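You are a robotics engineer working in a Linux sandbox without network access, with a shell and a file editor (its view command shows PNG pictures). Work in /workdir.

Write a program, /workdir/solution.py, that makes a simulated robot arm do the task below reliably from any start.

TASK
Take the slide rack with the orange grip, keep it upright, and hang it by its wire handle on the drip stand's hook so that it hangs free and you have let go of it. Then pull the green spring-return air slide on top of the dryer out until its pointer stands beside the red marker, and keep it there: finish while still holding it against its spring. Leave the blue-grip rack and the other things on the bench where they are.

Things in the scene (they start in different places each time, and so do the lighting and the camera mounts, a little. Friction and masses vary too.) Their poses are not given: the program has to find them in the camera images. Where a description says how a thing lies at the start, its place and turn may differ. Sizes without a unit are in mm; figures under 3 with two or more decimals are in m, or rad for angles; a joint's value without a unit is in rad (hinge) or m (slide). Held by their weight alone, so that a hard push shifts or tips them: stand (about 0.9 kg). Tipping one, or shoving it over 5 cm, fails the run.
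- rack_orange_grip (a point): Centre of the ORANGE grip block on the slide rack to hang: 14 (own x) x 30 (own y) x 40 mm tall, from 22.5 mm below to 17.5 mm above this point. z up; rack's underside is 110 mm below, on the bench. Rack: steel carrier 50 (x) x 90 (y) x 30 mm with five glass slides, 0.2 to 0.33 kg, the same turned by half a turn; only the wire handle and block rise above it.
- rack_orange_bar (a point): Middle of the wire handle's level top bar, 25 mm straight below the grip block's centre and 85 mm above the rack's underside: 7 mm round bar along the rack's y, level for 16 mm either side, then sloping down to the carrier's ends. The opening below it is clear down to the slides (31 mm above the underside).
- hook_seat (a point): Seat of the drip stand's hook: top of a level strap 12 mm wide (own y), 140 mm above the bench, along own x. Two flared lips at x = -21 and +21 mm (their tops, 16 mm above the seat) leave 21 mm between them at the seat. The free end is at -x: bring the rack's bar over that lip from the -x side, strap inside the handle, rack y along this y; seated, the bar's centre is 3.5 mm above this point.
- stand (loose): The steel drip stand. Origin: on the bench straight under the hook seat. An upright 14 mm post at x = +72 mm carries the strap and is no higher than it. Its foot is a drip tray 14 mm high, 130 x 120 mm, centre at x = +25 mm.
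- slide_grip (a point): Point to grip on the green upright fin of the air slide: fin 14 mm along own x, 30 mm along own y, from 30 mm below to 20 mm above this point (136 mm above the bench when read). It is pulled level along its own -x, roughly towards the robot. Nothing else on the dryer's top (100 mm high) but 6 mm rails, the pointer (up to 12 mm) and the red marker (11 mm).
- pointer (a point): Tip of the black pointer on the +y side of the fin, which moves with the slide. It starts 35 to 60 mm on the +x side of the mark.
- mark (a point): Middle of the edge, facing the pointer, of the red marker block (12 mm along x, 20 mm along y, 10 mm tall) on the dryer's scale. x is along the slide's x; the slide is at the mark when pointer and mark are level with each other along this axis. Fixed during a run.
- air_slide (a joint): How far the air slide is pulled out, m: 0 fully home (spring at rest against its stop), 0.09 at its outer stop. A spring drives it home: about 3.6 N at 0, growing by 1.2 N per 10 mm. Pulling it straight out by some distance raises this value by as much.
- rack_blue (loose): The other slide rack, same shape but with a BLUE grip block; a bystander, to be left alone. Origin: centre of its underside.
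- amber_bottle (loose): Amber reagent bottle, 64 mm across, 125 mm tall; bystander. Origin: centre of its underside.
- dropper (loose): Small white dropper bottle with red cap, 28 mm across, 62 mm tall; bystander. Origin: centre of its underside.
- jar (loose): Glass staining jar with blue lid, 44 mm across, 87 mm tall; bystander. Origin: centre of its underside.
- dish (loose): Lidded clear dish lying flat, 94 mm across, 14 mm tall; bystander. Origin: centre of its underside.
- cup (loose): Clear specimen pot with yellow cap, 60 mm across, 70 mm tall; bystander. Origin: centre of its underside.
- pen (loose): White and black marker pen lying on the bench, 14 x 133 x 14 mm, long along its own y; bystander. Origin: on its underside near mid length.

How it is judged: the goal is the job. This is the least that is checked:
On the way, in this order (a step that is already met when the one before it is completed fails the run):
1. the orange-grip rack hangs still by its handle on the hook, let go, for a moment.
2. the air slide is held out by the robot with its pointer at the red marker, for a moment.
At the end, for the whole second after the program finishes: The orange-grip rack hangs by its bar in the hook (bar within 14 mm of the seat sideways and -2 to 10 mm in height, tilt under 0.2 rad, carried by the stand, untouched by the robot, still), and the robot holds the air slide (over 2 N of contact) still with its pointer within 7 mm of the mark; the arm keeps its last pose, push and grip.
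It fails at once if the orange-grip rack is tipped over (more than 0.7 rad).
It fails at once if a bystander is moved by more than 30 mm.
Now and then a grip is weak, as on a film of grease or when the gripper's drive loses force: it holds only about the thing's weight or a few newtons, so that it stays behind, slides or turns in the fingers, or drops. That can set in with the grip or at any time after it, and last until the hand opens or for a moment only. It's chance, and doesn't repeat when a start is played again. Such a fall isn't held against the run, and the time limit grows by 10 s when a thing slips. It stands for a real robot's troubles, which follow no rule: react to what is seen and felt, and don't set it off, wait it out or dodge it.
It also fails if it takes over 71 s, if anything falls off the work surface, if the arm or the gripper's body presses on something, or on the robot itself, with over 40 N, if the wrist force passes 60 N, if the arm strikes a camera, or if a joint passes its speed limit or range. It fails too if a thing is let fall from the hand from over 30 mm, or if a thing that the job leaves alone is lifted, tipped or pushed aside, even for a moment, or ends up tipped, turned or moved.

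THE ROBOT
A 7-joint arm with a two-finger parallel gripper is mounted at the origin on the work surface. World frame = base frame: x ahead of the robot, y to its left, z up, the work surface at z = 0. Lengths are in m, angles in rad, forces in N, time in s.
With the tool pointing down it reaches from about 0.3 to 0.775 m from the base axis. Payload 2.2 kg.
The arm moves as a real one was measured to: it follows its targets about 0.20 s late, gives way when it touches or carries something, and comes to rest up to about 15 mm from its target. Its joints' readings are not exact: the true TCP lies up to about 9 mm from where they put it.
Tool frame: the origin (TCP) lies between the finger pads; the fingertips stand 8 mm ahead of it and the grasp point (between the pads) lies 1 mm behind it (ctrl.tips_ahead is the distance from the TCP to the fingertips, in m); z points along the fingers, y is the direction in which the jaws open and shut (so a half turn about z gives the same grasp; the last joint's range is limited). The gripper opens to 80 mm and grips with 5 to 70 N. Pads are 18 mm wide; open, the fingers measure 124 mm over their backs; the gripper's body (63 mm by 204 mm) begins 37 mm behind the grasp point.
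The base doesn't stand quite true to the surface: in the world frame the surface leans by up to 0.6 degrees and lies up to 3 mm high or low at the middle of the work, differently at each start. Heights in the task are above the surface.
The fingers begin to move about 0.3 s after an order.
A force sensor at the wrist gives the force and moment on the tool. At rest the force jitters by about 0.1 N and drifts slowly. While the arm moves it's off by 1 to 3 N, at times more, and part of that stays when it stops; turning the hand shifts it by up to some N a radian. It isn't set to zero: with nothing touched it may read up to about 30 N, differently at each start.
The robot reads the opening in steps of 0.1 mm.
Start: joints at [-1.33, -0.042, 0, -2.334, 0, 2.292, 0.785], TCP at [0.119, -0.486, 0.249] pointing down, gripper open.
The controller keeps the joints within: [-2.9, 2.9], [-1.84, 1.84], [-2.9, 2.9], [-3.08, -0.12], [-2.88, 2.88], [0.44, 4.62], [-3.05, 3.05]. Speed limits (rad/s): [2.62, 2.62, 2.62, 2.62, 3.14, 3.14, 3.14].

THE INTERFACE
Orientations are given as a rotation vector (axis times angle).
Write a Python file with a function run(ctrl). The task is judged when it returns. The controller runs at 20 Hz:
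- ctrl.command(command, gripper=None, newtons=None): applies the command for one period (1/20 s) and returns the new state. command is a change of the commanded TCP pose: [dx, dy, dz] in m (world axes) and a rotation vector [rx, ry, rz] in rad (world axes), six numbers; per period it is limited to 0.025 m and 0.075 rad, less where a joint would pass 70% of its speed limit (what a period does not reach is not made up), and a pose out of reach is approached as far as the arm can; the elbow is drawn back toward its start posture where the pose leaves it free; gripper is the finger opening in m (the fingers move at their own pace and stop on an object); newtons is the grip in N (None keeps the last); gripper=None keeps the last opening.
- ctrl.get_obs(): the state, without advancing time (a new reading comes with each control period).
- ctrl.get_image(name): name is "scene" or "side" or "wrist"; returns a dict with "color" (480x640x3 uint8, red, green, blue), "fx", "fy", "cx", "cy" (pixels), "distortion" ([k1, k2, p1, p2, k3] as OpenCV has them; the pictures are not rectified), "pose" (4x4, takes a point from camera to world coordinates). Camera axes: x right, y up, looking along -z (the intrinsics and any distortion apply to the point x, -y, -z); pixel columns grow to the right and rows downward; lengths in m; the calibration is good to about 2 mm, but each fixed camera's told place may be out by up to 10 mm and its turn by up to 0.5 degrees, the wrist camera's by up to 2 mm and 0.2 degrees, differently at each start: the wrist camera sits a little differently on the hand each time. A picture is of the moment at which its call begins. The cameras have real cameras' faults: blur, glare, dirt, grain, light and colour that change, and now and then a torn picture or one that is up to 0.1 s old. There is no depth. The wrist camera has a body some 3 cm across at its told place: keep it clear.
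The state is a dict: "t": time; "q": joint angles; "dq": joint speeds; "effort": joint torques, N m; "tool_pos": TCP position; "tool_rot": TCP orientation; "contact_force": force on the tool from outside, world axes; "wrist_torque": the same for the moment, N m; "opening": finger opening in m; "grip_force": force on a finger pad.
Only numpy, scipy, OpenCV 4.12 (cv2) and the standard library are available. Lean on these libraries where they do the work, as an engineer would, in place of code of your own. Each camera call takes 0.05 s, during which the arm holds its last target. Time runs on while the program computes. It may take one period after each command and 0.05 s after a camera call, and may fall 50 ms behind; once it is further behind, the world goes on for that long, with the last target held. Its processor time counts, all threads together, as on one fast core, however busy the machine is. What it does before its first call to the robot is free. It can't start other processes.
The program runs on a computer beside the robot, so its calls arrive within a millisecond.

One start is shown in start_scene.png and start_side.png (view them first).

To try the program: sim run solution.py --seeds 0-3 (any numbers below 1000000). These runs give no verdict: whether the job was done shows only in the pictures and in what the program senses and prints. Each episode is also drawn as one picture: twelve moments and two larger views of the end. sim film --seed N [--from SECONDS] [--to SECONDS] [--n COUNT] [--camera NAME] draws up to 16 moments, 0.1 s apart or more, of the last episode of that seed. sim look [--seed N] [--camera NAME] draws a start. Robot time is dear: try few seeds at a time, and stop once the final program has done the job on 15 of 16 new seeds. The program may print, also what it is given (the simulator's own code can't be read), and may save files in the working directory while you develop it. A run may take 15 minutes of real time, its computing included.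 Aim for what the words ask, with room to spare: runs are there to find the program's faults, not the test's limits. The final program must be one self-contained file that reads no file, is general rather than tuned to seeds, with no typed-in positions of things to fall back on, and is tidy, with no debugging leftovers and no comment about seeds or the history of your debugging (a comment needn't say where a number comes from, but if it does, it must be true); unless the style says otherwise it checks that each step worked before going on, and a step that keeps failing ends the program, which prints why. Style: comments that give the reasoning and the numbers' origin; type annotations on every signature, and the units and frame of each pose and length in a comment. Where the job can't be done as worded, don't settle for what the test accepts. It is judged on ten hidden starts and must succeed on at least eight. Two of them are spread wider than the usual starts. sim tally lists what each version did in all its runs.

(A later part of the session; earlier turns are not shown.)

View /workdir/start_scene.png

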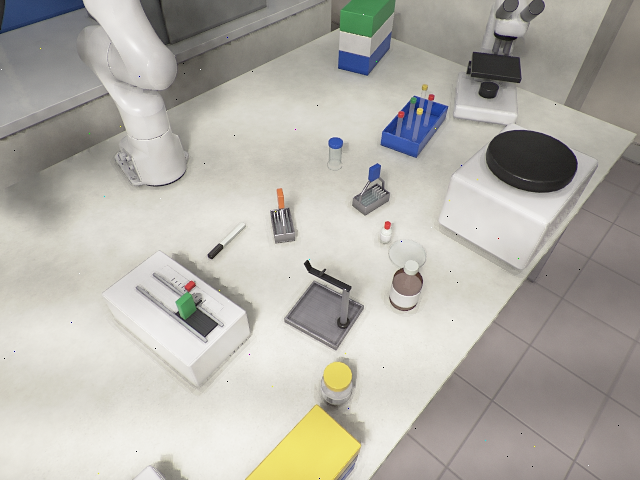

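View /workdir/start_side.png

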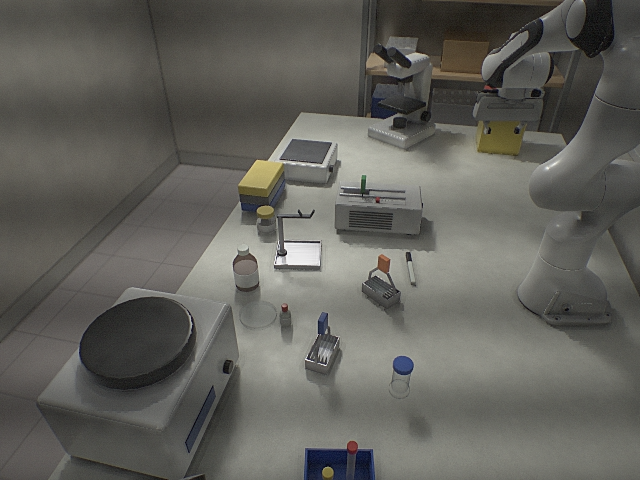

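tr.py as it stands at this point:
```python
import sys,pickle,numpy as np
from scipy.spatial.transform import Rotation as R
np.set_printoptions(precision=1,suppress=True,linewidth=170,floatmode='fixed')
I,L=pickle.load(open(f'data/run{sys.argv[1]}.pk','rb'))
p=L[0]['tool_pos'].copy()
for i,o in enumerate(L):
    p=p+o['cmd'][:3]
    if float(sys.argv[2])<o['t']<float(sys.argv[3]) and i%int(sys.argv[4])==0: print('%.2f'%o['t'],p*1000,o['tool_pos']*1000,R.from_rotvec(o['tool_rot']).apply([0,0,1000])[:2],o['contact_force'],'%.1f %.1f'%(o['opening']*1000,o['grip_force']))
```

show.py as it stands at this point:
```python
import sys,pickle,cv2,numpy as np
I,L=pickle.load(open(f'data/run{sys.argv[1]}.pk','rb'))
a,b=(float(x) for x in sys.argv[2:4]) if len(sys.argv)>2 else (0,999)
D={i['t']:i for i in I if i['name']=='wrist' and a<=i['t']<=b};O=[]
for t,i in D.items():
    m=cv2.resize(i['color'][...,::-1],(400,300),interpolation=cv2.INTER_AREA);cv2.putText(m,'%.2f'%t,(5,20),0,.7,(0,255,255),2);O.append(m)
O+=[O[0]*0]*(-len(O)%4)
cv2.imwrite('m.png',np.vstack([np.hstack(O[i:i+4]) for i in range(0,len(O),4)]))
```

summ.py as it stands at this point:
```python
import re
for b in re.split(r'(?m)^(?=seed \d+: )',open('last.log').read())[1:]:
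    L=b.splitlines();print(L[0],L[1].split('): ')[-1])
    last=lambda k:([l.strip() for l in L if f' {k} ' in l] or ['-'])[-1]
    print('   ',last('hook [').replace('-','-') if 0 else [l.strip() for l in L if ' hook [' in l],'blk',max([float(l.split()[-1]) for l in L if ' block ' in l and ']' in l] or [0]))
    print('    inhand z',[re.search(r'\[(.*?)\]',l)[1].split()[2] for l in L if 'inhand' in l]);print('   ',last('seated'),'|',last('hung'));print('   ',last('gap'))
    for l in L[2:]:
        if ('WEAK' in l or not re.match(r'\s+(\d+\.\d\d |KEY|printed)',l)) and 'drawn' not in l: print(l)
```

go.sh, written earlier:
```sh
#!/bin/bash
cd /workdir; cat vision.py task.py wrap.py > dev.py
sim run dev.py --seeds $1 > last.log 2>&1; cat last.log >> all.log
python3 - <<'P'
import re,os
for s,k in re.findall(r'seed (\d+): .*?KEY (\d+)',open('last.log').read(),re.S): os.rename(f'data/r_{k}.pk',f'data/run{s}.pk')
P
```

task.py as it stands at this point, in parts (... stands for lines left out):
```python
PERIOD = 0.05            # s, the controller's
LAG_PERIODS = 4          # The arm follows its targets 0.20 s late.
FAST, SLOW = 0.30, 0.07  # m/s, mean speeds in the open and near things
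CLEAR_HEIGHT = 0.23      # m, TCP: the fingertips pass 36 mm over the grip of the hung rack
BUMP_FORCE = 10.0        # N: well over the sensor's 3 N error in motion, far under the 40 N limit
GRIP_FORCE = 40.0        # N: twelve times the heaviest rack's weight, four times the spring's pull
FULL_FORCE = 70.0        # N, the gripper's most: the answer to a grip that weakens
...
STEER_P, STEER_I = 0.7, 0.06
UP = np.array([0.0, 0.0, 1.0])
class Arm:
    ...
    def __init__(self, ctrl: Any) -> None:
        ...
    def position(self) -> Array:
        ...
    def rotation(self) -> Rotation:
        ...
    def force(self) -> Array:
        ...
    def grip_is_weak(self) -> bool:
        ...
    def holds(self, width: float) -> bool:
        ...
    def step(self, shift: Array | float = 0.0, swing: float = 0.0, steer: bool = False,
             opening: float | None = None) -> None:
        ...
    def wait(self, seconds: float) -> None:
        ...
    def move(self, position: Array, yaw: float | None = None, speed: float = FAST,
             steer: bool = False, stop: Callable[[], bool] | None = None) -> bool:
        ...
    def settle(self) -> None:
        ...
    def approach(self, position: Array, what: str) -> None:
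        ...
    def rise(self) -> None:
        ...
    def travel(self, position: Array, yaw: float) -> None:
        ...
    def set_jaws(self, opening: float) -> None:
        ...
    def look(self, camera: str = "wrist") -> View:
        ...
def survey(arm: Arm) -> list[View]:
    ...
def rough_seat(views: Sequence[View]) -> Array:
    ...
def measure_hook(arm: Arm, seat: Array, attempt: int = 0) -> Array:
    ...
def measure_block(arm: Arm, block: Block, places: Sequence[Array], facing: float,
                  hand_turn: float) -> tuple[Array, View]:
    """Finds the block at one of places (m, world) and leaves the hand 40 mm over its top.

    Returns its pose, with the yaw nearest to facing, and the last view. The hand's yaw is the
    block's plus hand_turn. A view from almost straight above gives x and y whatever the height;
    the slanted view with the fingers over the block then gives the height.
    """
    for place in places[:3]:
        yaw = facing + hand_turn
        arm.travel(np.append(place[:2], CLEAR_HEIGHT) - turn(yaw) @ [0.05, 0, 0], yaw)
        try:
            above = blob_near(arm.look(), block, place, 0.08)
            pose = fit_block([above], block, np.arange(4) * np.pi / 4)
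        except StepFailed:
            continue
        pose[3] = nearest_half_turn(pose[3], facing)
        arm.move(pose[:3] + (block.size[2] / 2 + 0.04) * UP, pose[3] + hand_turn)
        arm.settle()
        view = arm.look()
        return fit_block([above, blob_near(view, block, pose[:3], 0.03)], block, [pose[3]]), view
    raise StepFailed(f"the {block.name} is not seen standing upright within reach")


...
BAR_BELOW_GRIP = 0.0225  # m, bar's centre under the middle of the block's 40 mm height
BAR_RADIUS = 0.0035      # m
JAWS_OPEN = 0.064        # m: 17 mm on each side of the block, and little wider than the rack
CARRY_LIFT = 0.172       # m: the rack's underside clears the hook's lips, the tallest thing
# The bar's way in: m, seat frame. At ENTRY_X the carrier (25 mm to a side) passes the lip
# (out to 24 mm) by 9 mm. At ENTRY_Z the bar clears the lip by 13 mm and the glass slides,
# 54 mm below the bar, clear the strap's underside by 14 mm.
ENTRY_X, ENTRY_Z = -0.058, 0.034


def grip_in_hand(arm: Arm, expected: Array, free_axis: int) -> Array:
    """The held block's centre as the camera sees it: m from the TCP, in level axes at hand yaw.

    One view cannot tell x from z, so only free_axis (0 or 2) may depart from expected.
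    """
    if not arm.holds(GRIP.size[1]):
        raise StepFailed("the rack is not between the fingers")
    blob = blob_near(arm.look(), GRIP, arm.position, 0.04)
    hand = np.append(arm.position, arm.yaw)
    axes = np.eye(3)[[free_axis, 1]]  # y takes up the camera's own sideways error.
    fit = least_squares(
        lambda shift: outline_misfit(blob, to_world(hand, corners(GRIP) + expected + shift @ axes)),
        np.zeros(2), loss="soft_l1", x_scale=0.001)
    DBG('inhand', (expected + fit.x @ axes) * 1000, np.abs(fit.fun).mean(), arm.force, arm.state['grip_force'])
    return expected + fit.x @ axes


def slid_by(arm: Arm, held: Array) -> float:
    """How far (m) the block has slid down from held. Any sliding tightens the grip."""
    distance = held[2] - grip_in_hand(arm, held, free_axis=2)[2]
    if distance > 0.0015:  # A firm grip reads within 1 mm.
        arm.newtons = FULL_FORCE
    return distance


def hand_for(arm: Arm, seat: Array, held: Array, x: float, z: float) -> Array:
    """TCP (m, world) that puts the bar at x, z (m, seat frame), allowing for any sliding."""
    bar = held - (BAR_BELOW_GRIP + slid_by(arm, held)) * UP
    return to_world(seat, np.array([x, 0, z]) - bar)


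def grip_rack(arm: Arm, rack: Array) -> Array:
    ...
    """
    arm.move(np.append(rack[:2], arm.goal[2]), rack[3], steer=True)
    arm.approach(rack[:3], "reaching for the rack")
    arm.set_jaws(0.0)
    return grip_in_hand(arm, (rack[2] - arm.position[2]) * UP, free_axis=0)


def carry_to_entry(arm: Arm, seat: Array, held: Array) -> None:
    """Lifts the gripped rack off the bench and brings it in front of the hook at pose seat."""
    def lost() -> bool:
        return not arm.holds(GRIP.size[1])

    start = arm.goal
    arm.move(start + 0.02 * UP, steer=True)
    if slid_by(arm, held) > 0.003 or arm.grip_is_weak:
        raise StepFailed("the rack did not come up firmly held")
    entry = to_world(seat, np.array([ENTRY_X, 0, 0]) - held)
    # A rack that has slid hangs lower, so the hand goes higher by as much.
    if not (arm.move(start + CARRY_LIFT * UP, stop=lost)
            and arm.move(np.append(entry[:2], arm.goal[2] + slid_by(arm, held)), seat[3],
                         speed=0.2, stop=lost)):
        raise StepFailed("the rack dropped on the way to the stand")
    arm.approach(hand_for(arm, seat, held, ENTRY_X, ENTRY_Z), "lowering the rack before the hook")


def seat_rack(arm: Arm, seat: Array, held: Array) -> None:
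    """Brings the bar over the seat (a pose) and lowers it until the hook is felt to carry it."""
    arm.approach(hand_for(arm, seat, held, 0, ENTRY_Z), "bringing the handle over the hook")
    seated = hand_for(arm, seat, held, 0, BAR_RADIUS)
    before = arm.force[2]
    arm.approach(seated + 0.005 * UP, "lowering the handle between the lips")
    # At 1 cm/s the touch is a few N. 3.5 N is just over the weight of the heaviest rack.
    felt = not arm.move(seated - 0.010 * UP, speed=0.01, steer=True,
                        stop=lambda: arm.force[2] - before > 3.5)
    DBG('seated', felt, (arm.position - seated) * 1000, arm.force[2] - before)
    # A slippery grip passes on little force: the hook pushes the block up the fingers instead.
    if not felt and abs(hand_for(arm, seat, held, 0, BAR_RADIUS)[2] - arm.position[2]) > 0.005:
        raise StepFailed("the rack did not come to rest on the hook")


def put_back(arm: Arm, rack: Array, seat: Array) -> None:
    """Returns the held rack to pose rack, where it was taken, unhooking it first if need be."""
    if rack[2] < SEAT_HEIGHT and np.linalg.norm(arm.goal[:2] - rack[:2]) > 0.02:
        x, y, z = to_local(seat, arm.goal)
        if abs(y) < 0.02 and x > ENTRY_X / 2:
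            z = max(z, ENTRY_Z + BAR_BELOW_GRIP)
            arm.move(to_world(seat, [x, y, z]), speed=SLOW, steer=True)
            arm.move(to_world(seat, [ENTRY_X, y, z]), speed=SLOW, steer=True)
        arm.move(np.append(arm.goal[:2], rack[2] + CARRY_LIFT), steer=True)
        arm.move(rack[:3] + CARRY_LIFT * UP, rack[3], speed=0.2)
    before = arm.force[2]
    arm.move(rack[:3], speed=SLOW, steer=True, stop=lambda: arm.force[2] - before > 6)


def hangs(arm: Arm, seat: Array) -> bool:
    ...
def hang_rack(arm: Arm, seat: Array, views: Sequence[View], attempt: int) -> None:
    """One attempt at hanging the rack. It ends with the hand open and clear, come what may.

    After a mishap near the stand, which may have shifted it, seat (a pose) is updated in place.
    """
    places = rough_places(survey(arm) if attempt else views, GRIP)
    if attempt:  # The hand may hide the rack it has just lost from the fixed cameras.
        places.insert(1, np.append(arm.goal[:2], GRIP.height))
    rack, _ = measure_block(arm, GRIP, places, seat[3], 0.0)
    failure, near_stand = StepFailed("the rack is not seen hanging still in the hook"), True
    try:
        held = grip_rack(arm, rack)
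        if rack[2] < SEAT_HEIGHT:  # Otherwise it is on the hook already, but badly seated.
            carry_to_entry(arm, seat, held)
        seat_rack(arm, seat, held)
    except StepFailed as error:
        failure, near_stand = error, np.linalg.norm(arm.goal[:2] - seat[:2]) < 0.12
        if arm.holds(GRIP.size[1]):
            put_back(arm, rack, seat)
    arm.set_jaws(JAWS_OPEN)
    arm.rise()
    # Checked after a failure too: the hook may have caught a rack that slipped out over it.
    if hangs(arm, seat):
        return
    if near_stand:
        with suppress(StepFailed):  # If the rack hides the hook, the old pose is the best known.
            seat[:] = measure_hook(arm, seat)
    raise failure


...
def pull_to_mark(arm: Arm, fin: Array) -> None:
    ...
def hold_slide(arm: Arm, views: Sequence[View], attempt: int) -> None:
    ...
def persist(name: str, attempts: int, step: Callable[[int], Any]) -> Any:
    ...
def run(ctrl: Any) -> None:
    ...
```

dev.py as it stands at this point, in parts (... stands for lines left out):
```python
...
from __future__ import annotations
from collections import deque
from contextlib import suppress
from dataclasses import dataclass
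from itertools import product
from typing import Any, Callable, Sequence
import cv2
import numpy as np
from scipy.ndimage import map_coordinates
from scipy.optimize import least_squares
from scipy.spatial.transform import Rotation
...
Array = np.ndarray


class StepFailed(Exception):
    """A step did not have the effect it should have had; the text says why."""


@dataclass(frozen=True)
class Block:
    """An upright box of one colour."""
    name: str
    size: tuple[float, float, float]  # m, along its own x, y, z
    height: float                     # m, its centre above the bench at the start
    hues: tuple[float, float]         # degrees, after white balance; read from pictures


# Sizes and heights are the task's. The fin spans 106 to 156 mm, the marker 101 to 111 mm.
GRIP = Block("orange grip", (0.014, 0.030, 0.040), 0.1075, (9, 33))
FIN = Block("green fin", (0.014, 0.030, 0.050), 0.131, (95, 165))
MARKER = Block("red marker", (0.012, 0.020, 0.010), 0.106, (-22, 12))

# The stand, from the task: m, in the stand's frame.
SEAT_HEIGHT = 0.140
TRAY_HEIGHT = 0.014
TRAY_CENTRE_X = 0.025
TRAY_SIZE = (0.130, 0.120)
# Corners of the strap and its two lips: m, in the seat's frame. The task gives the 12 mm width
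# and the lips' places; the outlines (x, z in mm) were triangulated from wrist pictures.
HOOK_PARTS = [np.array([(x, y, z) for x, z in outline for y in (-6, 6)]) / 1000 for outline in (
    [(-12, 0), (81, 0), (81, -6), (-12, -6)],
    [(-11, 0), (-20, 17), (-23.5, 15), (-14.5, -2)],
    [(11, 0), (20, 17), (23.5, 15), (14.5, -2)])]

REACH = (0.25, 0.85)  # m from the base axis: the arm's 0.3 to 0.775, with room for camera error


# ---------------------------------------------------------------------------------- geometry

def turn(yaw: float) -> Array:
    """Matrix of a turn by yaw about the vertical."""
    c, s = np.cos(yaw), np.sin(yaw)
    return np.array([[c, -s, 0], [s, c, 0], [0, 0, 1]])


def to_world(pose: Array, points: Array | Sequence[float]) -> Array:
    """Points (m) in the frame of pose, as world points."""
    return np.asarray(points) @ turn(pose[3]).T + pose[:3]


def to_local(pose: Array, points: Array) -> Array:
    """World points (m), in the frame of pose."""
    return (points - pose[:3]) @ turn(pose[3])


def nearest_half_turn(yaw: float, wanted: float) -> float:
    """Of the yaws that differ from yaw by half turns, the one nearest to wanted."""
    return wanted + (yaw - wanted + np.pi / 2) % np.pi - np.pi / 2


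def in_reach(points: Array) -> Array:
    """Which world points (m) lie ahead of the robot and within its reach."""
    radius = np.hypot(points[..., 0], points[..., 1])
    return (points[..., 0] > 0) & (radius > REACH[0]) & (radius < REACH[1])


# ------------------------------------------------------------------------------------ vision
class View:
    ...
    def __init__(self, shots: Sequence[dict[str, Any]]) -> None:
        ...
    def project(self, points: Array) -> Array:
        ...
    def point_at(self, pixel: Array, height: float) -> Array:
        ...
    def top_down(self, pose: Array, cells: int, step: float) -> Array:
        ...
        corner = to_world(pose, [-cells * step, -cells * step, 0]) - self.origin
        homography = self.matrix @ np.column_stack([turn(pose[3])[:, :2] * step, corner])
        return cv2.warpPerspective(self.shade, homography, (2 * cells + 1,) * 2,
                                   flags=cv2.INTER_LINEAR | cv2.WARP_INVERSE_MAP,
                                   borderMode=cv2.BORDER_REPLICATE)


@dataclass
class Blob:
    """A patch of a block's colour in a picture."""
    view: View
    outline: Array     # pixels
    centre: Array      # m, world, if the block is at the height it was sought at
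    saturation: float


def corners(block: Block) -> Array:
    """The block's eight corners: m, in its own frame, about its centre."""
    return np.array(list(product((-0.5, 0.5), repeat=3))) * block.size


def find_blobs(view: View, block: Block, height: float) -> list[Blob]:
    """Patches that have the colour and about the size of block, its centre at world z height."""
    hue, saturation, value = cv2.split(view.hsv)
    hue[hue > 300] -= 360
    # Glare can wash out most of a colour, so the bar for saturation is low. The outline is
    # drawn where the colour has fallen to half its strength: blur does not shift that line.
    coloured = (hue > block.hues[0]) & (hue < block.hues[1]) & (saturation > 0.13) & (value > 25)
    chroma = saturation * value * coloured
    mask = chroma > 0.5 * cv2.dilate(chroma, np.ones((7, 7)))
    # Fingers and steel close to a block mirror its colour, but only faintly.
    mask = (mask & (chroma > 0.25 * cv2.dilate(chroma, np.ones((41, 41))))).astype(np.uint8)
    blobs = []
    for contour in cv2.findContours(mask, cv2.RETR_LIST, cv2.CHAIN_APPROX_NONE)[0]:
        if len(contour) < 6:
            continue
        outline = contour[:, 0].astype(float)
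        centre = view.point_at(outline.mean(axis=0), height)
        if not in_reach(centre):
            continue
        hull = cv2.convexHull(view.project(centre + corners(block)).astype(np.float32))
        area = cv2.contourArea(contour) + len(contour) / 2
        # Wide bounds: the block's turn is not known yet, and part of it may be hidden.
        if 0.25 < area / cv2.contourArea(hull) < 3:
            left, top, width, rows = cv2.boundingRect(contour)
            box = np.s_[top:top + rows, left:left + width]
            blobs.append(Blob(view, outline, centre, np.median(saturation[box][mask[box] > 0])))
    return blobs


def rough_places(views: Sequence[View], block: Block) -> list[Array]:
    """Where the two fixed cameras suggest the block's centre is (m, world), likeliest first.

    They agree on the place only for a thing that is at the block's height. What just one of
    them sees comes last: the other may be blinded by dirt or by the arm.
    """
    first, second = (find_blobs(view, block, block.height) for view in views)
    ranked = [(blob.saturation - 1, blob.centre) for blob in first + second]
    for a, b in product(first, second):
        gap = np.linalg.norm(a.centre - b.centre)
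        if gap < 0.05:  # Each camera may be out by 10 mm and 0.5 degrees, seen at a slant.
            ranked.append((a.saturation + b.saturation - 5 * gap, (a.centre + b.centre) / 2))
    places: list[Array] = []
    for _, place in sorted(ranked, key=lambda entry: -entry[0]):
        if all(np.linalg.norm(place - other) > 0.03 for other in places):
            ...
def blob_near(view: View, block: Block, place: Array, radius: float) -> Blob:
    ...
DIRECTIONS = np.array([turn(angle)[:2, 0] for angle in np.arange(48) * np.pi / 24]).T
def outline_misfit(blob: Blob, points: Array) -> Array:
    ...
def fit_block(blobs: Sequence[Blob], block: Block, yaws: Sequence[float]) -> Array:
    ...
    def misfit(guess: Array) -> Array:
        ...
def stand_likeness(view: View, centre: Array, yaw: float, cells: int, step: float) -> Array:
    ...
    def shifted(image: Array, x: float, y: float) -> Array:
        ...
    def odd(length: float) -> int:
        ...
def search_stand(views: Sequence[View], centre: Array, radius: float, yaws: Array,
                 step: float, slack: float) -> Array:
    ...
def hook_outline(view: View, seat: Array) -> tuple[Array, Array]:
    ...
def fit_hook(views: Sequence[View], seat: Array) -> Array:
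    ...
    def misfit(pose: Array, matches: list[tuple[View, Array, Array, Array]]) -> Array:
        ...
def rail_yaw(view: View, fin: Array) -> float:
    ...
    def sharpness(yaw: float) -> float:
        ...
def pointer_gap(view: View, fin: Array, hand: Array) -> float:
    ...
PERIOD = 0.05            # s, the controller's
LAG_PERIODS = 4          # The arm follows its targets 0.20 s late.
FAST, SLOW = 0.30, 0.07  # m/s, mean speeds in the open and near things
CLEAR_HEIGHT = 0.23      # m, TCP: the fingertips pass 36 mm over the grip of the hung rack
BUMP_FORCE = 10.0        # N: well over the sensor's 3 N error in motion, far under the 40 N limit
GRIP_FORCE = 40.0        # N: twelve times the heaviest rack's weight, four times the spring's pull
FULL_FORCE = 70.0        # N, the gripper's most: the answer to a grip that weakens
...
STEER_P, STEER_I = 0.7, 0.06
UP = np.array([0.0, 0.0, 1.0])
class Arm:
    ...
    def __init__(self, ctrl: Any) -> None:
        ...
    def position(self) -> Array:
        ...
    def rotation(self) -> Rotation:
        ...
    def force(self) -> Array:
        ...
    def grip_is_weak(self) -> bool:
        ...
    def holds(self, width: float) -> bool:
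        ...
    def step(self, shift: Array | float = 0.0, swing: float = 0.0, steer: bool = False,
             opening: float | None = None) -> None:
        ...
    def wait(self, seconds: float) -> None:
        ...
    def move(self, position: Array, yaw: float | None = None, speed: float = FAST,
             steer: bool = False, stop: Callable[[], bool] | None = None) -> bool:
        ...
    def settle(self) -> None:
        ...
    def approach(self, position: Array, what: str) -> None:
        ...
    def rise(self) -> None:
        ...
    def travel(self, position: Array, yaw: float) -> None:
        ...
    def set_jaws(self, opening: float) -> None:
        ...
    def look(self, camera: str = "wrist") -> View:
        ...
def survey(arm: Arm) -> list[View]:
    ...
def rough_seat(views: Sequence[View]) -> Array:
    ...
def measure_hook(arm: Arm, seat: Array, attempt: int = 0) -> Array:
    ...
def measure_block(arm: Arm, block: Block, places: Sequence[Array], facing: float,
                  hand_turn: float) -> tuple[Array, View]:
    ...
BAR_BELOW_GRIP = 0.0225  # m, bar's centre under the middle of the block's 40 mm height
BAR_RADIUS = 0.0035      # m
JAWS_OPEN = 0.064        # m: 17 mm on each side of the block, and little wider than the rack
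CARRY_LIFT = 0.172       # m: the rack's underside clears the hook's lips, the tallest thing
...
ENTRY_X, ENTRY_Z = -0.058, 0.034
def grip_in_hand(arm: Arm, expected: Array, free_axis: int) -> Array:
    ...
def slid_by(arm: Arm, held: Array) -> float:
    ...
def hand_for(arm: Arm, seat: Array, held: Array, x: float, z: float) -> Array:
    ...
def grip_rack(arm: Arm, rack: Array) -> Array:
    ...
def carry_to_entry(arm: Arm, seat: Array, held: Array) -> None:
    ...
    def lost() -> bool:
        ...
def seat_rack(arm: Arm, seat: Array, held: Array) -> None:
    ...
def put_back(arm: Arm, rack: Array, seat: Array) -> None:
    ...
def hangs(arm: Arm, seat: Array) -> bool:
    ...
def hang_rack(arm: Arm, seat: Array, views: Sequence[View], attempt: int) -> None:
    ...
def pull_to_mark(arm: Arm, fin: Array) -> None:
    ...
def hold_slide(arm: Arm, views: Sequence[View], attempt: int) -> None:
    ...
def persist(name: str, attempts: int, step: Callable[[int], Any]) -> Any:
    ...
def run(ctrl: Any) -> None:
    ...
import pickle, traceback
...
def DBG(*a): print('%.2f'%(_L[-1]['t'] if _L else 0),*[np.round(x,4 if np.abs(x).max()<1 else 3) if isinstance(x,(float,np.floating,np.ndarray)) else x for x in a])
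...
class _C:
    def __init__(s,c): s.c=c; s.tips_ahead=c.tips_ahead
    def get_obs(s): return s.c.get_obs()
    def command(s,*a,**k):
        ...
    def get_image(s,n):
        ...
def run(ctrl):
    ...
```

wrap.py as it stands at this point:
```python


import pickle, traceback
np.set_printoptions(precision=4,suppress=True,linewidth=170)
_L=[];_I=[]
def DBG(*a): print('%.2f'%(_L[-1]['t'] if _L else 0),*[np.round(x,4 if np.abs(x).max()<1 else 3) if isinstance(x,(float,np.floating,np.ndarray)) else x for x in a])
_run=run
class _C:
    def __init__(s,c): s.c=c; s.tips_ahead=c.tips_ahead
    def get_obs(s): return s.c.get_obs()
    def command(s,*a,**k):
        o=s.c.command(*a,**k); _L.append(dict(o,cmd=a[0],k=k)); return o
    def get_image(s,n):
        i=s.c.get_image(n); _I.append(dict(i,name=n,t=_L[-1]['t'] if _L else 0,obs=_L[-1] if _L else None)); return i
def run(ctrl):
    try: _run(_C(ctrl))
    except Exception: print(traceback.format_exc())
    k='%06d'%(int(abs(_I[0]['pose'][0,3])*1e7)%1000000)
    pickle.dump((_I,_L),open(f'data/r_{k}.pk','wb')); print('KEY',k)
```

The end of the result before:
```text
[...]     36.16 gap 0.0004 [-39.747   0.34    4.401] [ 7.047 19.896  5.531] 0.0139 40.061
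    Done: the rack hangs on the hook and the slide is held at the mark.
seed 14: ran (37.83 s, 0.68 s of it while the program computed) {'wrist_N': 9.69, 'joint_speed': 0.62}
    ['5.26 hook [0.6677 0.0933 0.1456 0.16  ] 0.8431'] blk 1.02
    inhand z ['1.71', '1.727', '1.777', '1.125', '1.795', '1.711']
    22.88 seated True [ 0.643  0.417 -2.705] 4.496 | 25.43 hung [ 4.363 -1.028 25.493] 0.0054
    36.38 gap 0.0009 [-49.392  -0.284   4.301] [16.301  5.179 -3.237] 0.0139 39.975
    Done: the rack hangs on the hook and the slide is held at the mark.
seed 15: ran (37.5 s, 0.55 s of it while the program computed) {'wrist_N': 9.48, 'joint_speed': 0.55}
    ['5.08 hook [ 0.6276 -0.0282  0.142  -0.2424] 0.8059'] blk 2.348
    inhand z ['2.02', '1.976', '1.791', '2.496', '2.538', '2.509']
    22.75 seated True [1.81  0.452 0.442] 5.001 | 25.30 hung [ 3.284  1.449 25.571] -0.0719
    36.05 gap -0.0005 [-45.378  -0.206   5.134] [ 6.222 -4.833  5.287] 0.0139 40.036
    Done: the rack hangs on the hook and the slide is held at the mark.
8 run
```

```bash
cd /workdir; sed -n '/^seed 9:/,/attempt 1/p' last.log; python3 tr.py 9 19 24 3; echo; python3 tr.py 8 18.8 20.2 1;echo; python3 tr.py 12 21 23.4 3; python3 show.py 9 0 27
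```

View /workdir/m.png

```text
seed 9: stopped at 71.00 s: out of time (71.0 s, 0.78 s of it while the program computed)
  peaks (forces smoothed over 0.04 s; joint_speed as a share of its limit): {'wrist_N': 3.63, 'joint_speed': 0.5}
  printed:
    0.30 stand 1.817 [0.6753 0.0341 0.14   0.15  ]
    4.13 stand 1.09 [0.6924 0.006  0.14   0.125 ]
    5.43 stand 2.171 [0.6923 0.0075 0.14   0.125 ]
    5.43 hook [0.6915 0.0084 0.144  0.1197] 0.9112
    7.46 block orange grip [0.439 0.099 0.107 1.348 0.209] 0.7302
    9.56 settle 5 [ 2.179 -0.372 -1.15 ]
    9.66 block orange grip [ 0.439  0.099  0.104  1.357 -0.76 ] 0.9336
    11.56 settle 2 [-0.5   -0.777  1.128]
    12.41 jaws 0.0297 39.869 [-6.261 -2.92  -7.979]
    12.46 inhand [-1.985 -2.394  1.056] 2.26 [-6.424 -2.906 -7.891] 39.869
    13.51 inhand [-1.985 -2.471  1.263] 2.063 [-6.721 -2.858 -9.499] 39.838
    14.86 inhand [-1.985 -2.231  1.115] 2.457 [-6.779 -3.03  -9.103] 39.838
    16.91 inhand [-1.985 -2.763  1.321] 2.365 [-5.547 -2.868 -9.814] 39.839
    18.51 settle 2 [-1.682  1.113 -0.013]
    18.56 inhand [-1.985 -2.185  1.197] 2.225 [-5.711 -2.75  -9.554] 39.84
    20.26 settle 9 [-1.917 -0.141  2.122]
    20.31 inhand [-1.985 -2.343  0.958] 2.35 [-5.667 -2.776 -9.791] 39.84
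    21.56 settle 9 [-2.117 -0.415  2.834]
    23.31 seated False [-0.704  0.375 -7.341] 1.7
    23.36 inhand [-1.985 -2.543  1.216] 2.035 [-6.163 -2.746 -8.124] 39.841
    31.61 jaws 0.064 0.0 [-6.578 -2.858 -7.324]
    35.26 stand 1.066 [0.6917 0.0069 0.14   0.1197]
    36.31 stand 2.11 [0.6919 0.0054 0.14   0.1197]
    36.31 hook [0.691  0.0078 0.1443 0.119 ] 0.8504
    Hanging the rack, attempt 1: the rack did not come to rest on the hook
19.02 [ 613.9 -121.0  203.5] [ 611.8 -121.3  198.4] [-4.2  2.4] [ 3.0 16.6  7.3] 29.7 39.9
19.32 [ 617.7 -122.1  203.6] [ 612.0 -121.1  198.4] [-3.2  4.1] [ 3.2 16.5  7.3] 29.7 39.9
19.48 [ 629.4 -124.6  203.6] [ 612.1 -120.9  198.4] [-2.6  4.9] [ 3.0 16.6  7.6] 29.7 39.9
19.62 [ 648.6 -128.6  203.3] [ 616.9 -121.7  199.5] [3.8 4.5] [ 1.8 16.7  7.2] 29.7 39.9
19.77 [ 665.0 -131.9  201.6] [ 631.7 -124.6  201.2] [17.5  1.6] [ 2.9 17.2  7.6] 29.7 39.9
19.93 [ 674.5 -133.8  201.2] [ 648.0 -127.8  200.2] [13.1  2.2] [ 3.4 15.5  7.3] 29.7 39.9
20.07 [ 676.1 -134.1  202.9] [ 661.3 -130.6  197.2] [8.3 3.1] [ 3.9 16.4  6.1] 29.7 39.9
20.23 [ 674.7 -133.8  205.2] [ 668.4 -132.1  195.1] [8.3 3.5] [ 3.2 16.3  6.9] 29.7 39.9
20.38 [ 672.8 -133.6  205.9] [ 669.9 -132.3  196.0] [7.4 4.8] [ 3.5 16.3  6.9] 29.7 39.9
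20.52 [ 672.1 -133.8  205.5] [ 670.1 -132.2  196.6] [7.3 5.7] [ 3.4 16.4  7.6] 29.7 39.9
20.68 [ 671.8 -134.0  205.9] [ 670.0 -132.1  196.5] [6.5 6.6] [ 3.4 16.6  7.2] 29.7 39.9
20.98 [ 671.7 -134.0  205.3] [ 669.8 -132.1  196.4] [6.0 8.0] [ 3.2 16.3  7.3] 29.7 39.9
21.12 [ 671.4 -134.2  194.0] [ 669.8 -132.0  196.4] [6.0 8.2] [ 3.0 16.5  7.5] 29.7 39.9
21.27 [ 671.3 -134.4  180.9] [ 669.2 -131.8  193.0] [1.1 9.5] [ 2.7 16.2  8.3] 29.7 39.9
21.43 [ 672.3 -134.8  175.6] [ 667.7 -131.7  182.5] [-10.5  11.7] [ 2.9 17.2  6.9] 29.7 39.9
21.57 [ 672.0 -134.7  177.3] [ 669.0 -132.2  172.6] [-8.7 10.8] [ 4.1 16.7  6.6] 29.7 39.9
21.73 [ 670.8 -134.5  181.6] [ 669.8 -132.3  169.6] [-6.1 10.3] [ 3.5 16.4  7.2] 29.7 39.9
21.88 [ 670.3 -134.7  182.2] [ 670.0 -132.1  170.0] [-5.2 10.3] [ 3.4 16.4  7.2] 29.7 39.9
22.02 [ 669.8 -134.8  182.4] [ 670.1 -132.3  170.5] [-4.7  9.3] [ 3.4 16.3  7.0] 29.7 39.9
22.18 [ 669.4 -134.6  182.2] [ 670.2 -132.6  171.0] [-4.1  8.2] [ 3.7 16.1  7.2] 29.7 39.9
22.32 [ 669.0 -134.5  181.3] [ 670.2 -132.7  171.2] [-3.8  7.6] [ 3.3 16.2  7.3] 29.7 39.9
22.48 [ 668.5 -134.5  179.6] [ 670.4 -132.8  171.3] [-3.2  6.9] [ 3.3 16.3  7.3] 29.7 39.9
22.62 [ 667.9 -134.4  176.9] [ 670.5 -132.8  171.2] [-2.3  6.1] [ 3.3 16.4  7.6] 29.7 39.9
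22.77 [ 667.7 -134.3  174.0] [ 669.9 -132.9  169.8] [-1.9  5.6] [ 3.9 16.5  7.1] 29.7 39.9
22.93 [ 667.6 -134.3  171.0] [ 669.9 -132.9  169.2] [-0.0  4.7] [ 2.7 16.5  9.7] 29.7 39.9
23.07 [ 667.1 -134.2  166.9] [ 670.0 -133.0  169.1] [0.9 4.2] [ 2.4 16.8 12.3] 29.7 39.9
23.23 [ 667.1 -134.2  169.7] [ 670.2 -133.0  169.0] [2.1 3.6] [ 2.3 16.7 12.3] 29.7 39.9
23.38 [ 667.1 -134.2  169.7] [ 670.2 -133.0  169.0] [2.1 3.5] [ 2.3 16.7 12.4] 29.7 39.9
23.52 [ 667.1 -134.2  169.7] [ 670.1 -133.0  168.7] [2.4 3.5] [ 3.1 16.7  9.9] 35.9 0.0
23.68 [ 667.1 -134.2  169.7] [ 669.5 -133.0  167.7] [1.9 3.6] [ 3.6 16.6  9.9] 50.4 0.0
23.82 [ 667.1 -134.2  169.7] [ 669.4 -132.9  167.5] [1.8 3.7] [ 3.5 16.5  9.6] 62.6 0.0
23.98 [ 667.1 -134.2  169.7] [ 669.4 -132.9  167.5] [1.9 3.7] [ 3.5 16.6  9.8] 64.0 0.0

18.92 [590.8  42.8 202.6] [589.3  40.9 194.7] [ 4.2 -0.9] [1.7 1.0 6.3] 29.6 70.0
18.97 [590.8  42.8 200.1] [589.3  40.9 194.7] [ 4.2 -0.9] [1.8 1.0 6.3] 29.6 70.0
19.02 [590.7  42.8 196.1] [589.3  40.9 194.7] [ 4.2 -0.8] [1.7 0.9 6.3] 29.6 70.0
19.07 [590.6  42.8 191.4] [589.3  40.9 194.7] [ 4.2 -0.7] [1.5 0.8 6.3] 29.6 70.0
19.12 [590.5  42.8 186.8] [589.3  41.0 194.5] [ 3.9 -0.7] [1.6 0.8 6.8] 29.6 70.0
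19.17 [590.4  42.7 182.2] [589.1  41.1 193.7] [ 2.5 -0.6] [1.3 0.7 7.1] 29.6 70.0
19.22 [590.5  42.7 178.1] [588.7  41.1 192.0] [-0.4 -0.7] [1.3 1.3 6.9] 29.6 70.0
19.27 [590.7  42.7 175.3] [588.0  41.1 189.4] [-4.8 -1.0] [1.8 1.1 6.8] 29.6 70.0
19.32 [591.1  42.7 173.5] [587.4  41.0 186.0] [-9.4 -1.3] [2.2 0.8 7.0] 29.6 70.0
19.37 [591.6  42.7 172.1] [587.3  41.0 182.3] [-11.9  -1.5] [2.3 1.3 6.9] 29.6 70.0
19.42 [591.6  42.7 171.4] [587.6  41.0 178.6] [-12.5  -1.6] [1.4 1.4 7.2] 29.6 70.0
19.47 [591.4  42.7 171.8] [588.2  41.0 175.1] [-11.7  -1.5] [1.6 1.5 6.8] 29.6 70.0
19.52 [591.0  42.7 173.3] [588.7  41.0 172.2] [-10.4  -1.5] [2.6 1.3 5.9] 29.6 70.0
19.57 [590.6  42.7 175.4] [589.2  41.0 170.3] [-9.2 -1.3] [-1.2  0.8 17.6] 29.6 70.0
19.62 [590.2  42.7 176.8] [589.6  41.1 170.7] [-7.3 -1.1] [1.1 1.7 7.9] 29.6 70.0
19.67 [589.8  42.7 176.6] [589.7  41.1 170.8] [-6.6 -0.9] [1.3 1.1 7.3] 29.6 70.0
19.72 [589.8  42.7 176.6] [589.7  41.1 170.8] [-6.6 -0.8] [1.5 1.1 7.1] 29.6 70.0
19.77 [589.8  42.7 176.6] [589.7  41.0 170.7] [-6.6 -0.6] [1.4 1.1 7.1] 29.7 40.0
19.82 [589.8  42.7 176.6] [589.7  41.0 170.7] [-6.6 -0.5] [1.4 1.1 7.1] 29.7 40.0
19.87 [589.8  42.7 176.6] [589.7  41.0 170.7] [-6.6 -0.4] [1.4 1.1 7.2] 29.7 40.0
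19.92 [589.8  42.7 176.6] [589.7  41.0 170.7] [-6.6 -0.3] [1.4 1.1 7.1] 29.7 40.0
19.97 [589.8  42.7 176.6] [589.7  41.0 170.7] [-6.6 -0.2] [1.3 1.0 7.2] 29.7 40.0
20.02 [589.8  42.7 176.6] [589.7  41.0 170.7] [-6.6 -0.1] [1.5 1.1 7.0] 29.7 40.0
20.07 [589.8  42.7 176.6] [589.7  41.1 170.8] [-6.5  0.1] [1.4 1.3 8.5] 31.9 0.0
20.12 [589.8  42.7 176.6] [589.8  41.1 170.9] [-6.3  0.2] [1.4 1.2 8.4] 35.9 0.0
20.17 [589.8  42.7 176.6] [589.8  41.1 170.9] [-6.2  0.3] [1.3 1.2 8.1] 40.5 0.0

21.07 [591.3  38.5 178.2] [588.3  36.7 175.6] [-11.0  -2.1] [ 3.9 12.9 -5.9] 29.8 39.6
21.23 [590.2  38.5 183.2] [589.0  36.8 171.7] [-9.7 -1.7] [ 3.6 12.4 -6.3] 29.8 39.6
21.38 [589.9  38.3 184.0] [589.1  37.0 172.0] [-9.0 -1.2] [ 3.8 12.7 -5.8] 29.8 39.6
21.52 [589.4  38.2 184.2] [589.3  37.0 172.6] [-7.9 -0.7] [ 3.9 12.5 -5.9] 29.8 39.6
21.68 [589.0  38.1 183.9] [589.4  37.0 173.2] [-6.9 -0.2] [ 3.9 12.3 -5.5] 29.8 39.6
21.82 [588.5  38.1 182.9] [589.5  37.0 173.4] [-6.6  0.1] [ 4.0 12.4 -5.6] 29.8 39.6
21.98 [588.1  38.0 181.1] [589.6  37.1 173.5] [-5.9  0.5] [ 3.9 12.9 -5.5] 29.8 39.6
22.12 [587.5  37.8 178.2] [589.8  37.1 173.3] [-4.4  0.9] [ 4.1 12.9 -5.8] 29.8 39.6
22.27 [587.4  37.8 175.2] [589.0  37.0 171.9] [-3.6  1.2] [ 3.9 13.0 -5.9] 29.8 39.6
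22.43 [588.1  37.8 172.5] [587.7  36.9 170.0] [-3.3  1.5] [ 4.2 12.9 -5.9] 29.8 39.6
22.57 [588.8  37.8 169.6] [586.9  36.9 168.7] [-2.4  1.7] [ 4.0 12.0 -6.2] 29.8 39.6
22.73 [589.2  37.7 166.8] [586.6  37.0 167.3] [-1.4  2.0] [ 3.8 12.2 -6.0] 29.8 39.6
22.88 [589.2  37.6 164.6] [587.1  37.0 166.7] [0.8 2.3] [ 3.6 12.6 -3.5] 29.8 39.6
23.02 [588.9  37.5 162.4] [587.2  37.0 166.6] [1.6 2.5] [ 3.0 12.5 -2.0] 29.8 39.6
23.18 [588.9  37.5 161.5] [587.3  37.0 166.5] [1.9 2.7] [ 2.9 12.7 -1.1] 29.8 39.6
23.32 [588.9  37.5 161.5] [587.4  37.0 166.5] [2.3 2.8] [ 2.8 12.4 -1.2] 29.8 39.6
```

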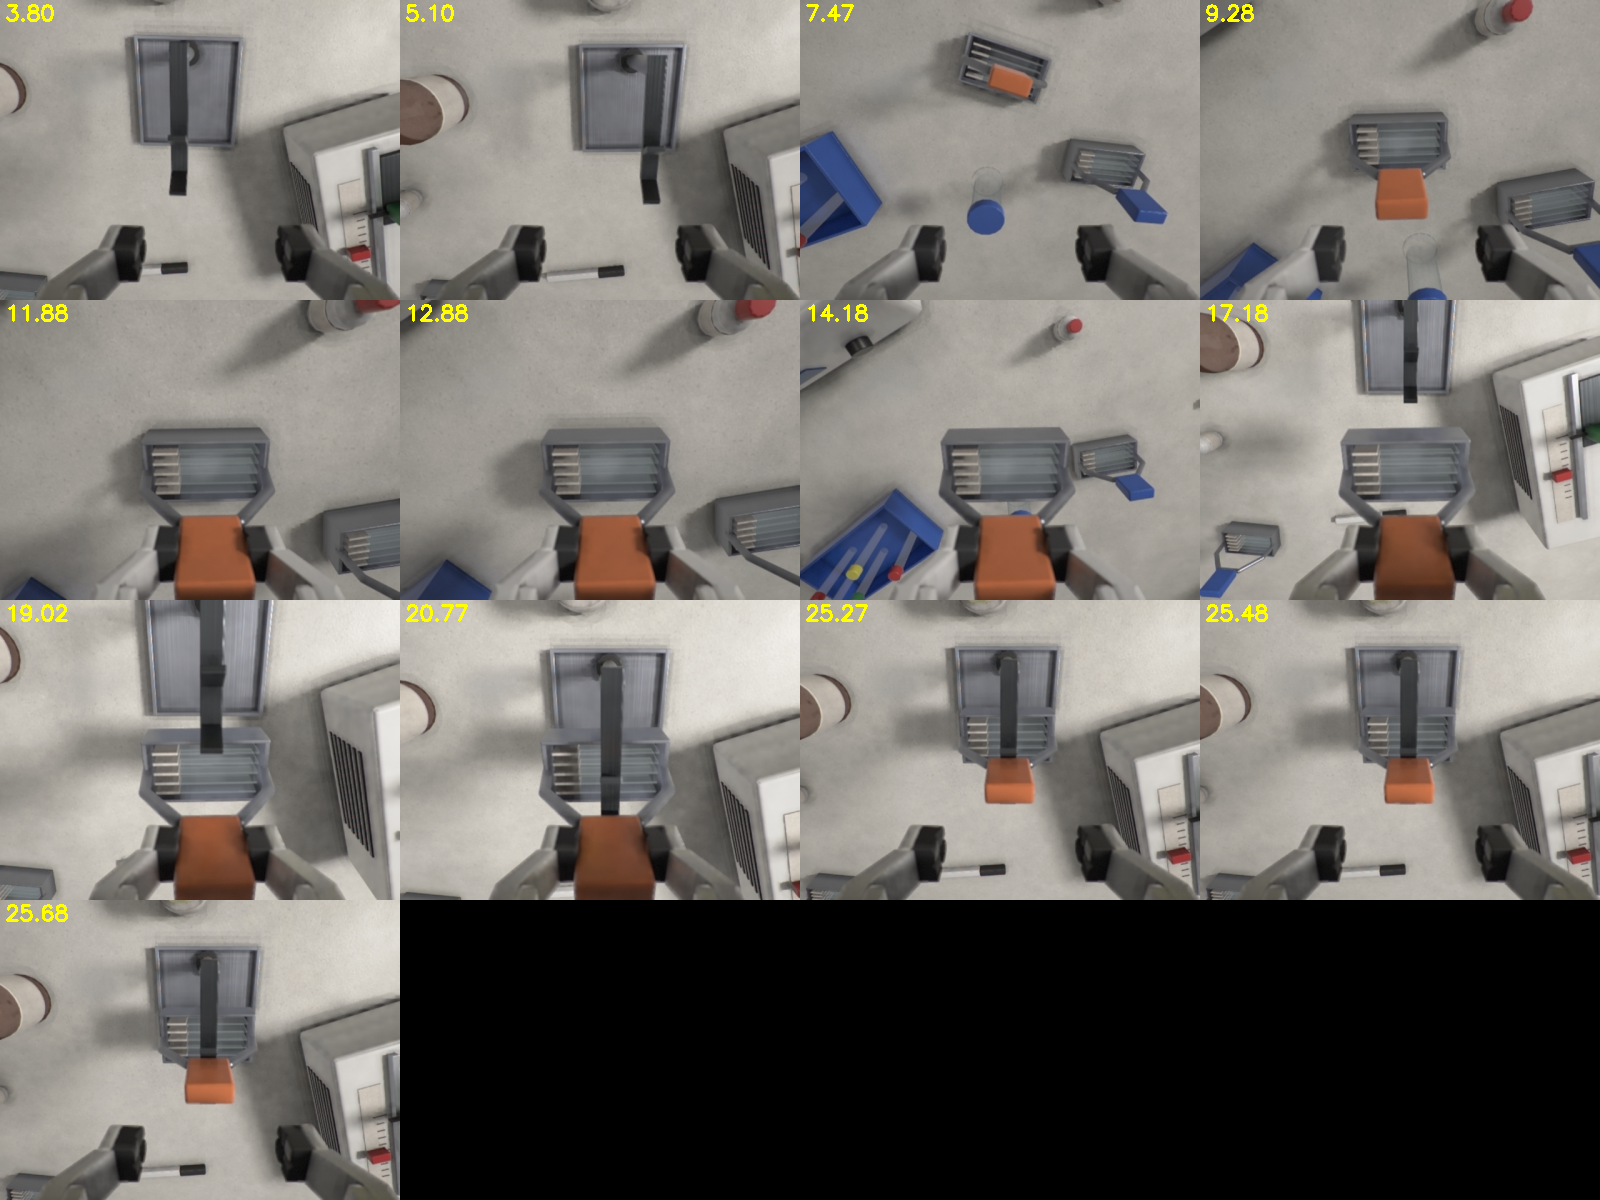

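```bash
cd /workdir; python3 - <<'E'
def rep(a,b):
    global s
    assert a in s,a
    s=s.replace(a,b)
s=open('task.py').read()
i=s.index("    block's plus hand_turn. A view");j=s.index("    raise StepFailed(f\"the {block.name} is not seen standing")
s=s[:i]+'''    block's plus hand_turn. A view from straight above gives x and y whatever the height; the
    slanted view with the fingers over the block then gives the height. Both are taken at one
    yaw, or the camera's mounting error would turn into three times as large an error in height.
    """
    for place in places[:3]:
        yaw = facing + hand_turn
        arm.travel(np.append(place[:2], CLEAR_HEIGHT) - turn(yaw) @ [0.04, 0, 0], yaw)
        try:
            pose = fit_block([blob_near(arm.look(), block, place, 0.08)], block,
                             np.arange(4) * np.pi / 4)
        except StepFailed:
            continue
        pose[3] = nearest_half_turn(pose[3], facing)
        yaw, blobs = pose[3] + hand_turn, []
        for back in (0.06, 0.0):
            arm.move(pose[:3] + turn(yaw) @ [-back, 0, block.size[2] / 2 + 0.04 + back / 2], yaw,
                     steer=not back)
            blobs.append(blob_near(arm.look(), block, pose[:3], 0.03))
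        return fit_block(blobs, block, [pose[3]]), blobs[-1].view
'''+s[j:]
i=s.index("def grip_in_hand");j=s.index("def carry_to_entry")
s=s[:i]+'''@dataclass
class Hold:
    """Where the grip block sat in the hand when the jaws closed."""
    place: Array   # m, its centre from the TCP, in level axes turned by the hand's yaw
    seen_z: float  # m, what block_in_hand gave for its z then; sliding is measured from this


def block_in_hand(arm: Arm, x: float) -> Array:
    """y and z of the held block's centre as the camera sees it, given its x (as in Hold.place).

    One view cannot tell x from z, but gravity slides the block only downward.
    """
    if not arm.holds(GRIP.size[1]):
        raise StepFailed("the rack is not between the fingers")
    blob = blob_near(arm.look(), GRIP, arm.position, 0.04)
    hand, model = np.append(arm.position, arm.yaw), corners(GRIP)
    fit = least_squares(lambda yz: outline_misfit(blob, to_world(hand, model + [x, *yz])),
                        np.zeros(2), loss="soft_l1", x_scale=0.001)
    DBG('inhand', np.append(x, fit.x) * 1000, np.abs(fit.fun).mean(), arm.force, arm.state['grip_force'])
    return fit.x


def slid_by(arm: Arm, hold: Hold) -> float:
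    """How far (m) the block has slid down since it was gripped. Sliding tightens the grip."""
    distance = hold.seen_z - block_in_hand(arm, hold.place[0])[1]
    if distance > 0.002:  # As the light changes, a firm grip reads up to 1.5 mm.
        arm.newtons = FULL_FORCE
    return distance


def hand_for(arm: Arm, seat: Array, hold: Hold, x: float, z: float) -> Array:
    """TCP (m, world) that puts the bar at x, z (m, seat frame), allowing for any sliding."""
    bar = hold.place - (BAR_BELOW_GRIP + slid_by(arm, hold)) * UP
    return to_world(seat, np.array([x, 0, z]) - bar)


def grip_rack(arm: Arm, rack: Array) -> Hold:
    """Grips the block at pose rack.

    The jaws close along the bar. The fingers are then clear of the hook's lips, the camera
    faces the hook, and a rack that can turn between the pads just hangs upright.
    """
    arm.move(np.append(rack[:2], arm.goal[2]), rack[3], steer=True)
    arm.approach(rack[:3], "reaching for the rack")
    arm.set_jaws(0.0)
    x, _, z = to_local(np.append(arm.position, arm.yaw), rack[:3])
    # The jaws have centred the block, so the y seen is the camera's own sideways error. It is
    # kept because the hook was measured with the same error.
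    y, seen_z = block_in_hand(arm, x)
    return Hold(np.array([x, y, z]), seen_z)


'''+s[j:]
s=s.replace("held: Array","hold: Hold").replace("arm, held)","arm, hold)").replace("seat, held","seat, hold").replace("0, 0]) - held)","0, 0]) - hold.place)").replace("held = grip_rack","hold = grip_rack")
rep("seated + 0.005 * UP","seated + 0.009 * UP")
rep('''    # At 1 cm/s the touch is a few N. 3.5 N is just over the weight of the heaviest rack.
    felt = not arm.move(seated - 0.010 * UP, speed=0.01,''','''    # The heights are known to a few mm, so the rest is done by feel, slowly enough for the touch
    # to be a few N. 3.5 N is just over the weight of the heaviest rack.
    felt = not arm.move(seated - 0.018 * UP, speed=0.012,''')
rep('''    before = arm.force[2]
    arm.move(rack[:3], speed=SLOW''','''    # A rack still in the fingers has slid by less than 30 mm, so it cannot touch down earlier.
    arm.move(np.append(rack[:2], min(arm.goal[2], rack[2] + 0.035)))
    before = arm.force[2]
    arm.move(rack[:3], speed=SLOW / 2''')
open('task.py','w').write(s)
s=open('wrap.py').read()
rep("        o=s.c.command(*a,**k);","        if _L and _L[-1]['t']>70.3 and not hasattr(s,'d'): s.d=1; _dump()\n        k=FAULT(k)\n        o=s.c.command(*a,**k);")
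rep("    k='%06d'","    _dump()\ndef FAULT(k): return k\ndef _dump():\n    k='%06d'")
open('wrap.py','w').write(s)
E
sed -i 's/wrap.py > dev.py/wrap.py $2 > dev.py/' go.sh
./go.sh 9,16,17,18,19,20; python3 summ.py
```

```text
seed 9: stopped at 39.09 s: the program stopped with an error, or used up its computing time (39.09 s, 0.39 s of it while the program computed) {'wrist_N': 10.97, 'joint_speed': 0.54}
    ['5.17 hook [0.6915 0.0084 0.1443 0.1212] 0.9151'] blk 1.375
    inhand z ['2.45', '2.429', '2.292', '1.503', '2.158', '1.233']
    24.04 seated True [ 0.411  0.415 -4.533] 5.176 | 26.59 hung [ 3.461 -0.721 25.491] -0.0485
    38.94 gap 0.0007 [-60.941  -0.318   4.816] [ 4.586 -1.26  -7.195] 0.0139 40.133
    Traceback (most recent call last):
      File "/workdir/dev.py", line 860, in run
        _dump()
        ~~~~~^^
      File "/workdir/dev.py", line 864, in _dump
        pickle.dump((_I,_L),open(f'data/r_{k}.pk','wb')); print('KEY',k)
        ~~~~~~~~~~~^^^^^^^^^^^^^^^^^^^^^^^^^^^^^^^^^^^^^
    OSError: [Errno 27] File too large
    Done: the rack hangs on the hook and the slide is held at the mark.
seed 16: stopped at 37.58 s: the program stopped with an error, or used up its computing time (37.58 s, 0.47 s of it while the program computed) {'wrist_N': 11.03, 'joint_speed': 0.55}
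    ['4.85 hook [ 0.6574 -0.0146  0.1488 -0.0935] 0.808'] blk 0.9673
    inhand z ['5.327', '5.109', '4.968', '4.938', '5.136', '4.926']
    22.62 seated True [0.4446 0.6799 0.0568] 4.461 | 25.18 hung [-0.328 -0.355 25.245] -0.0085
    37.42 gap 0.0008 [-59.419  -0.424   4.097] [16.596  0.867  5.419] 0.0139 40.075
    Traceback (most recent call last):
      File "/workdir/dev.py", line 860, in run
        _dump()
        ~~~~~^^
      File "/workdir/dev.py", line 864, in _dump
        pickle.dump((_I,_L),open(f'data/r_{k}.pk','wb')); print('KEY',k)
        ~~~~~~~~~~~^^^^^^^^^^^^^^^^^^^^^^^^^^^^^^^^^^^^^
    OSError: [Errno 27] File too large
    Done: the rack hangs on the hook and the slide is held at the mark.
seed 17: stopped at 37.61 s: the program stopped with an error, or used up its computing time (37.61 s, 0.46 s of it while the program computed) {'wrist_N': 8.94, 'joint_speed': 0.53}
    ['4.78 hook [ 0.7066 -0.0815  0.1494 -0.0883] 0.6739'] blk 1.422
    inhand z ['4.785', '4.558', '4.515', '4.375', '4.582', '4.661']
    23.26 seated True [-0.269  0.263 -2.751] 4.523 | 25.81 hung [ 0.77  -1.496 24.904] 0.0075
    37.46 gap 0.0007 [-42.373  -0.482   4.313] [21.863  0.055 -3.881] 0.0139 39.939
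    Traceback (most recent call last):
      File "/workdir/dev.py", line 860, in run
        _dump()
        ~~~~~^^
      File "/workdir/dev.py", line 864, in _dump
        pickle.dump((_I,_L),open(f'data/r_{k}.pk','wb')); print('KEY',k)
        ~~~~~~~~~~~^^^^^^^^^^^^^^^^^^^^^^^^^^^^^^^^^^^^^
    OSError: [Errno 27] File too large
    Done: the rack hangs on the hook and the slide is held at the mark.
seed 18: stopped at 37.78 s: the program stopped with an error, or used up its computing time (37.78 s, 0.47 s of it while the program computed) {'wrist_N': 9.77, 'joint_speed': 0.47}
    ['4.38 hook [ 0.4772 -0.1138  0.1461 -0.2231] 0.8587'] blk 1.152
    inhand z ['4.584', '4.65', '4.211', '5.57', '4.839', '4.724']
    22.98 seated True [ 0.4624 -0.079  -0.8572] 4.85 | 25.48 hung [ 0.115 -0.713 25.403] -0.0186
    37.62 gap 0.0003 [-49.175   0.075   3.485] [  5.202 -11.03   -0.035] 0.0139 39.91
    Traceback (most recent call last):
      File "/workdir/dev.py", line 860, in run
        _dump()
        ~~~~~^^
      File "/workdir/dev.py", line 864, in _dump
        pickle.dump((_I,_L),open(f'data/r_{k}.pk','wb')); print('KEY',k)
        ~~~~~~~~~~~^^^^^^^^^^^^^^^^^^^^^^^^^^^^^^^^^^^^^
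    OSError: [Errno 27] File too large
    Done: the rack hangs on the hook and the slide is held at the mark.
seed 19: stopped at 37.62 s: the program stopped with an error, or used up its computing time (37.62 s, 0.52 s of it while the program computed) {'wrist_N': 10.1, 'joint_speed': 0.49}
    ['4.49 hook [ 0.4833 -0.0908  0.1423 -0.2352] 0.8718'] blk 1.212
    inhand z ['1.728', '1.781', '1.906', '1.835', '1.643', '1.397']
    22.57 seated True [ 0.812 -0.057 -2.337] 3.641 | 25.12 hung [ 3.834 -2.309 25.477] -0.002
    37.47 gap 0.0003 [-52.403   0.203   4.302] [  5.791 -10.697  10.412] 0.0139 39.903
    Traceback (most recent call last):
      File "/workdir/dev.py", line 860, in run
        _dump()
        ~~~~~^^
      File "/workdir/dev.py", line 864, in _dump
        pickle.dump((_I,_L),open(f'data/r_{k}.pk','wb')); print('KEY',k)
        ~~~~~~~~~~~^^^^^^^^^^^^^^^^^^^^^^^^^^^^^^^^^^^^^
    OSError: [Errno 27] File too large
    Done: the rack hangs on the hook and the slide is held at the mark.
seed 20: stopped at 35.74 s: the program stopped with an error, or used up its computing time (35.74 s, 0.59 s of it while the program computed) {'wrist_N': 8.93, 'joint_speed': 0.53}
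    ['4.67 hook [ 0.5294 -0.1292  0.1454  0.0011] 0.7636'] blk 1.155
    inhand z ['5.851', '6.073', '5.759', '6.335', '6.324', '6.036']
    21.49 seated True [ 0.455 -0.015  1.048] 3.264 | 23.84 hung [-1.09  -1.238 25.472] -0.023
    35.59 gap 0.0008 [-42.965  -0.16    4.392] [20.42  -3.341  2.588] 0.0139 39.905
    Traceback (most recent call last):
      File "/workdir/dev.py", line 860, in run
        _dump()
        ~~~~~^^
      File "/workdir/dev.py", line 864, in _dump
        pickle.dump((_I,_L),open(f'data/r_{k}.pk','wb')); print('KEY',k)
        ~~~~~~~~~~~^^^^^^^^^^^^^^^^^^^^^^^^^^^^^^^^^^^^^
    OSError: [Errno 27] File too large
    Done: the rack hangs on the hook and the slide is held at the mark.
6 run
```

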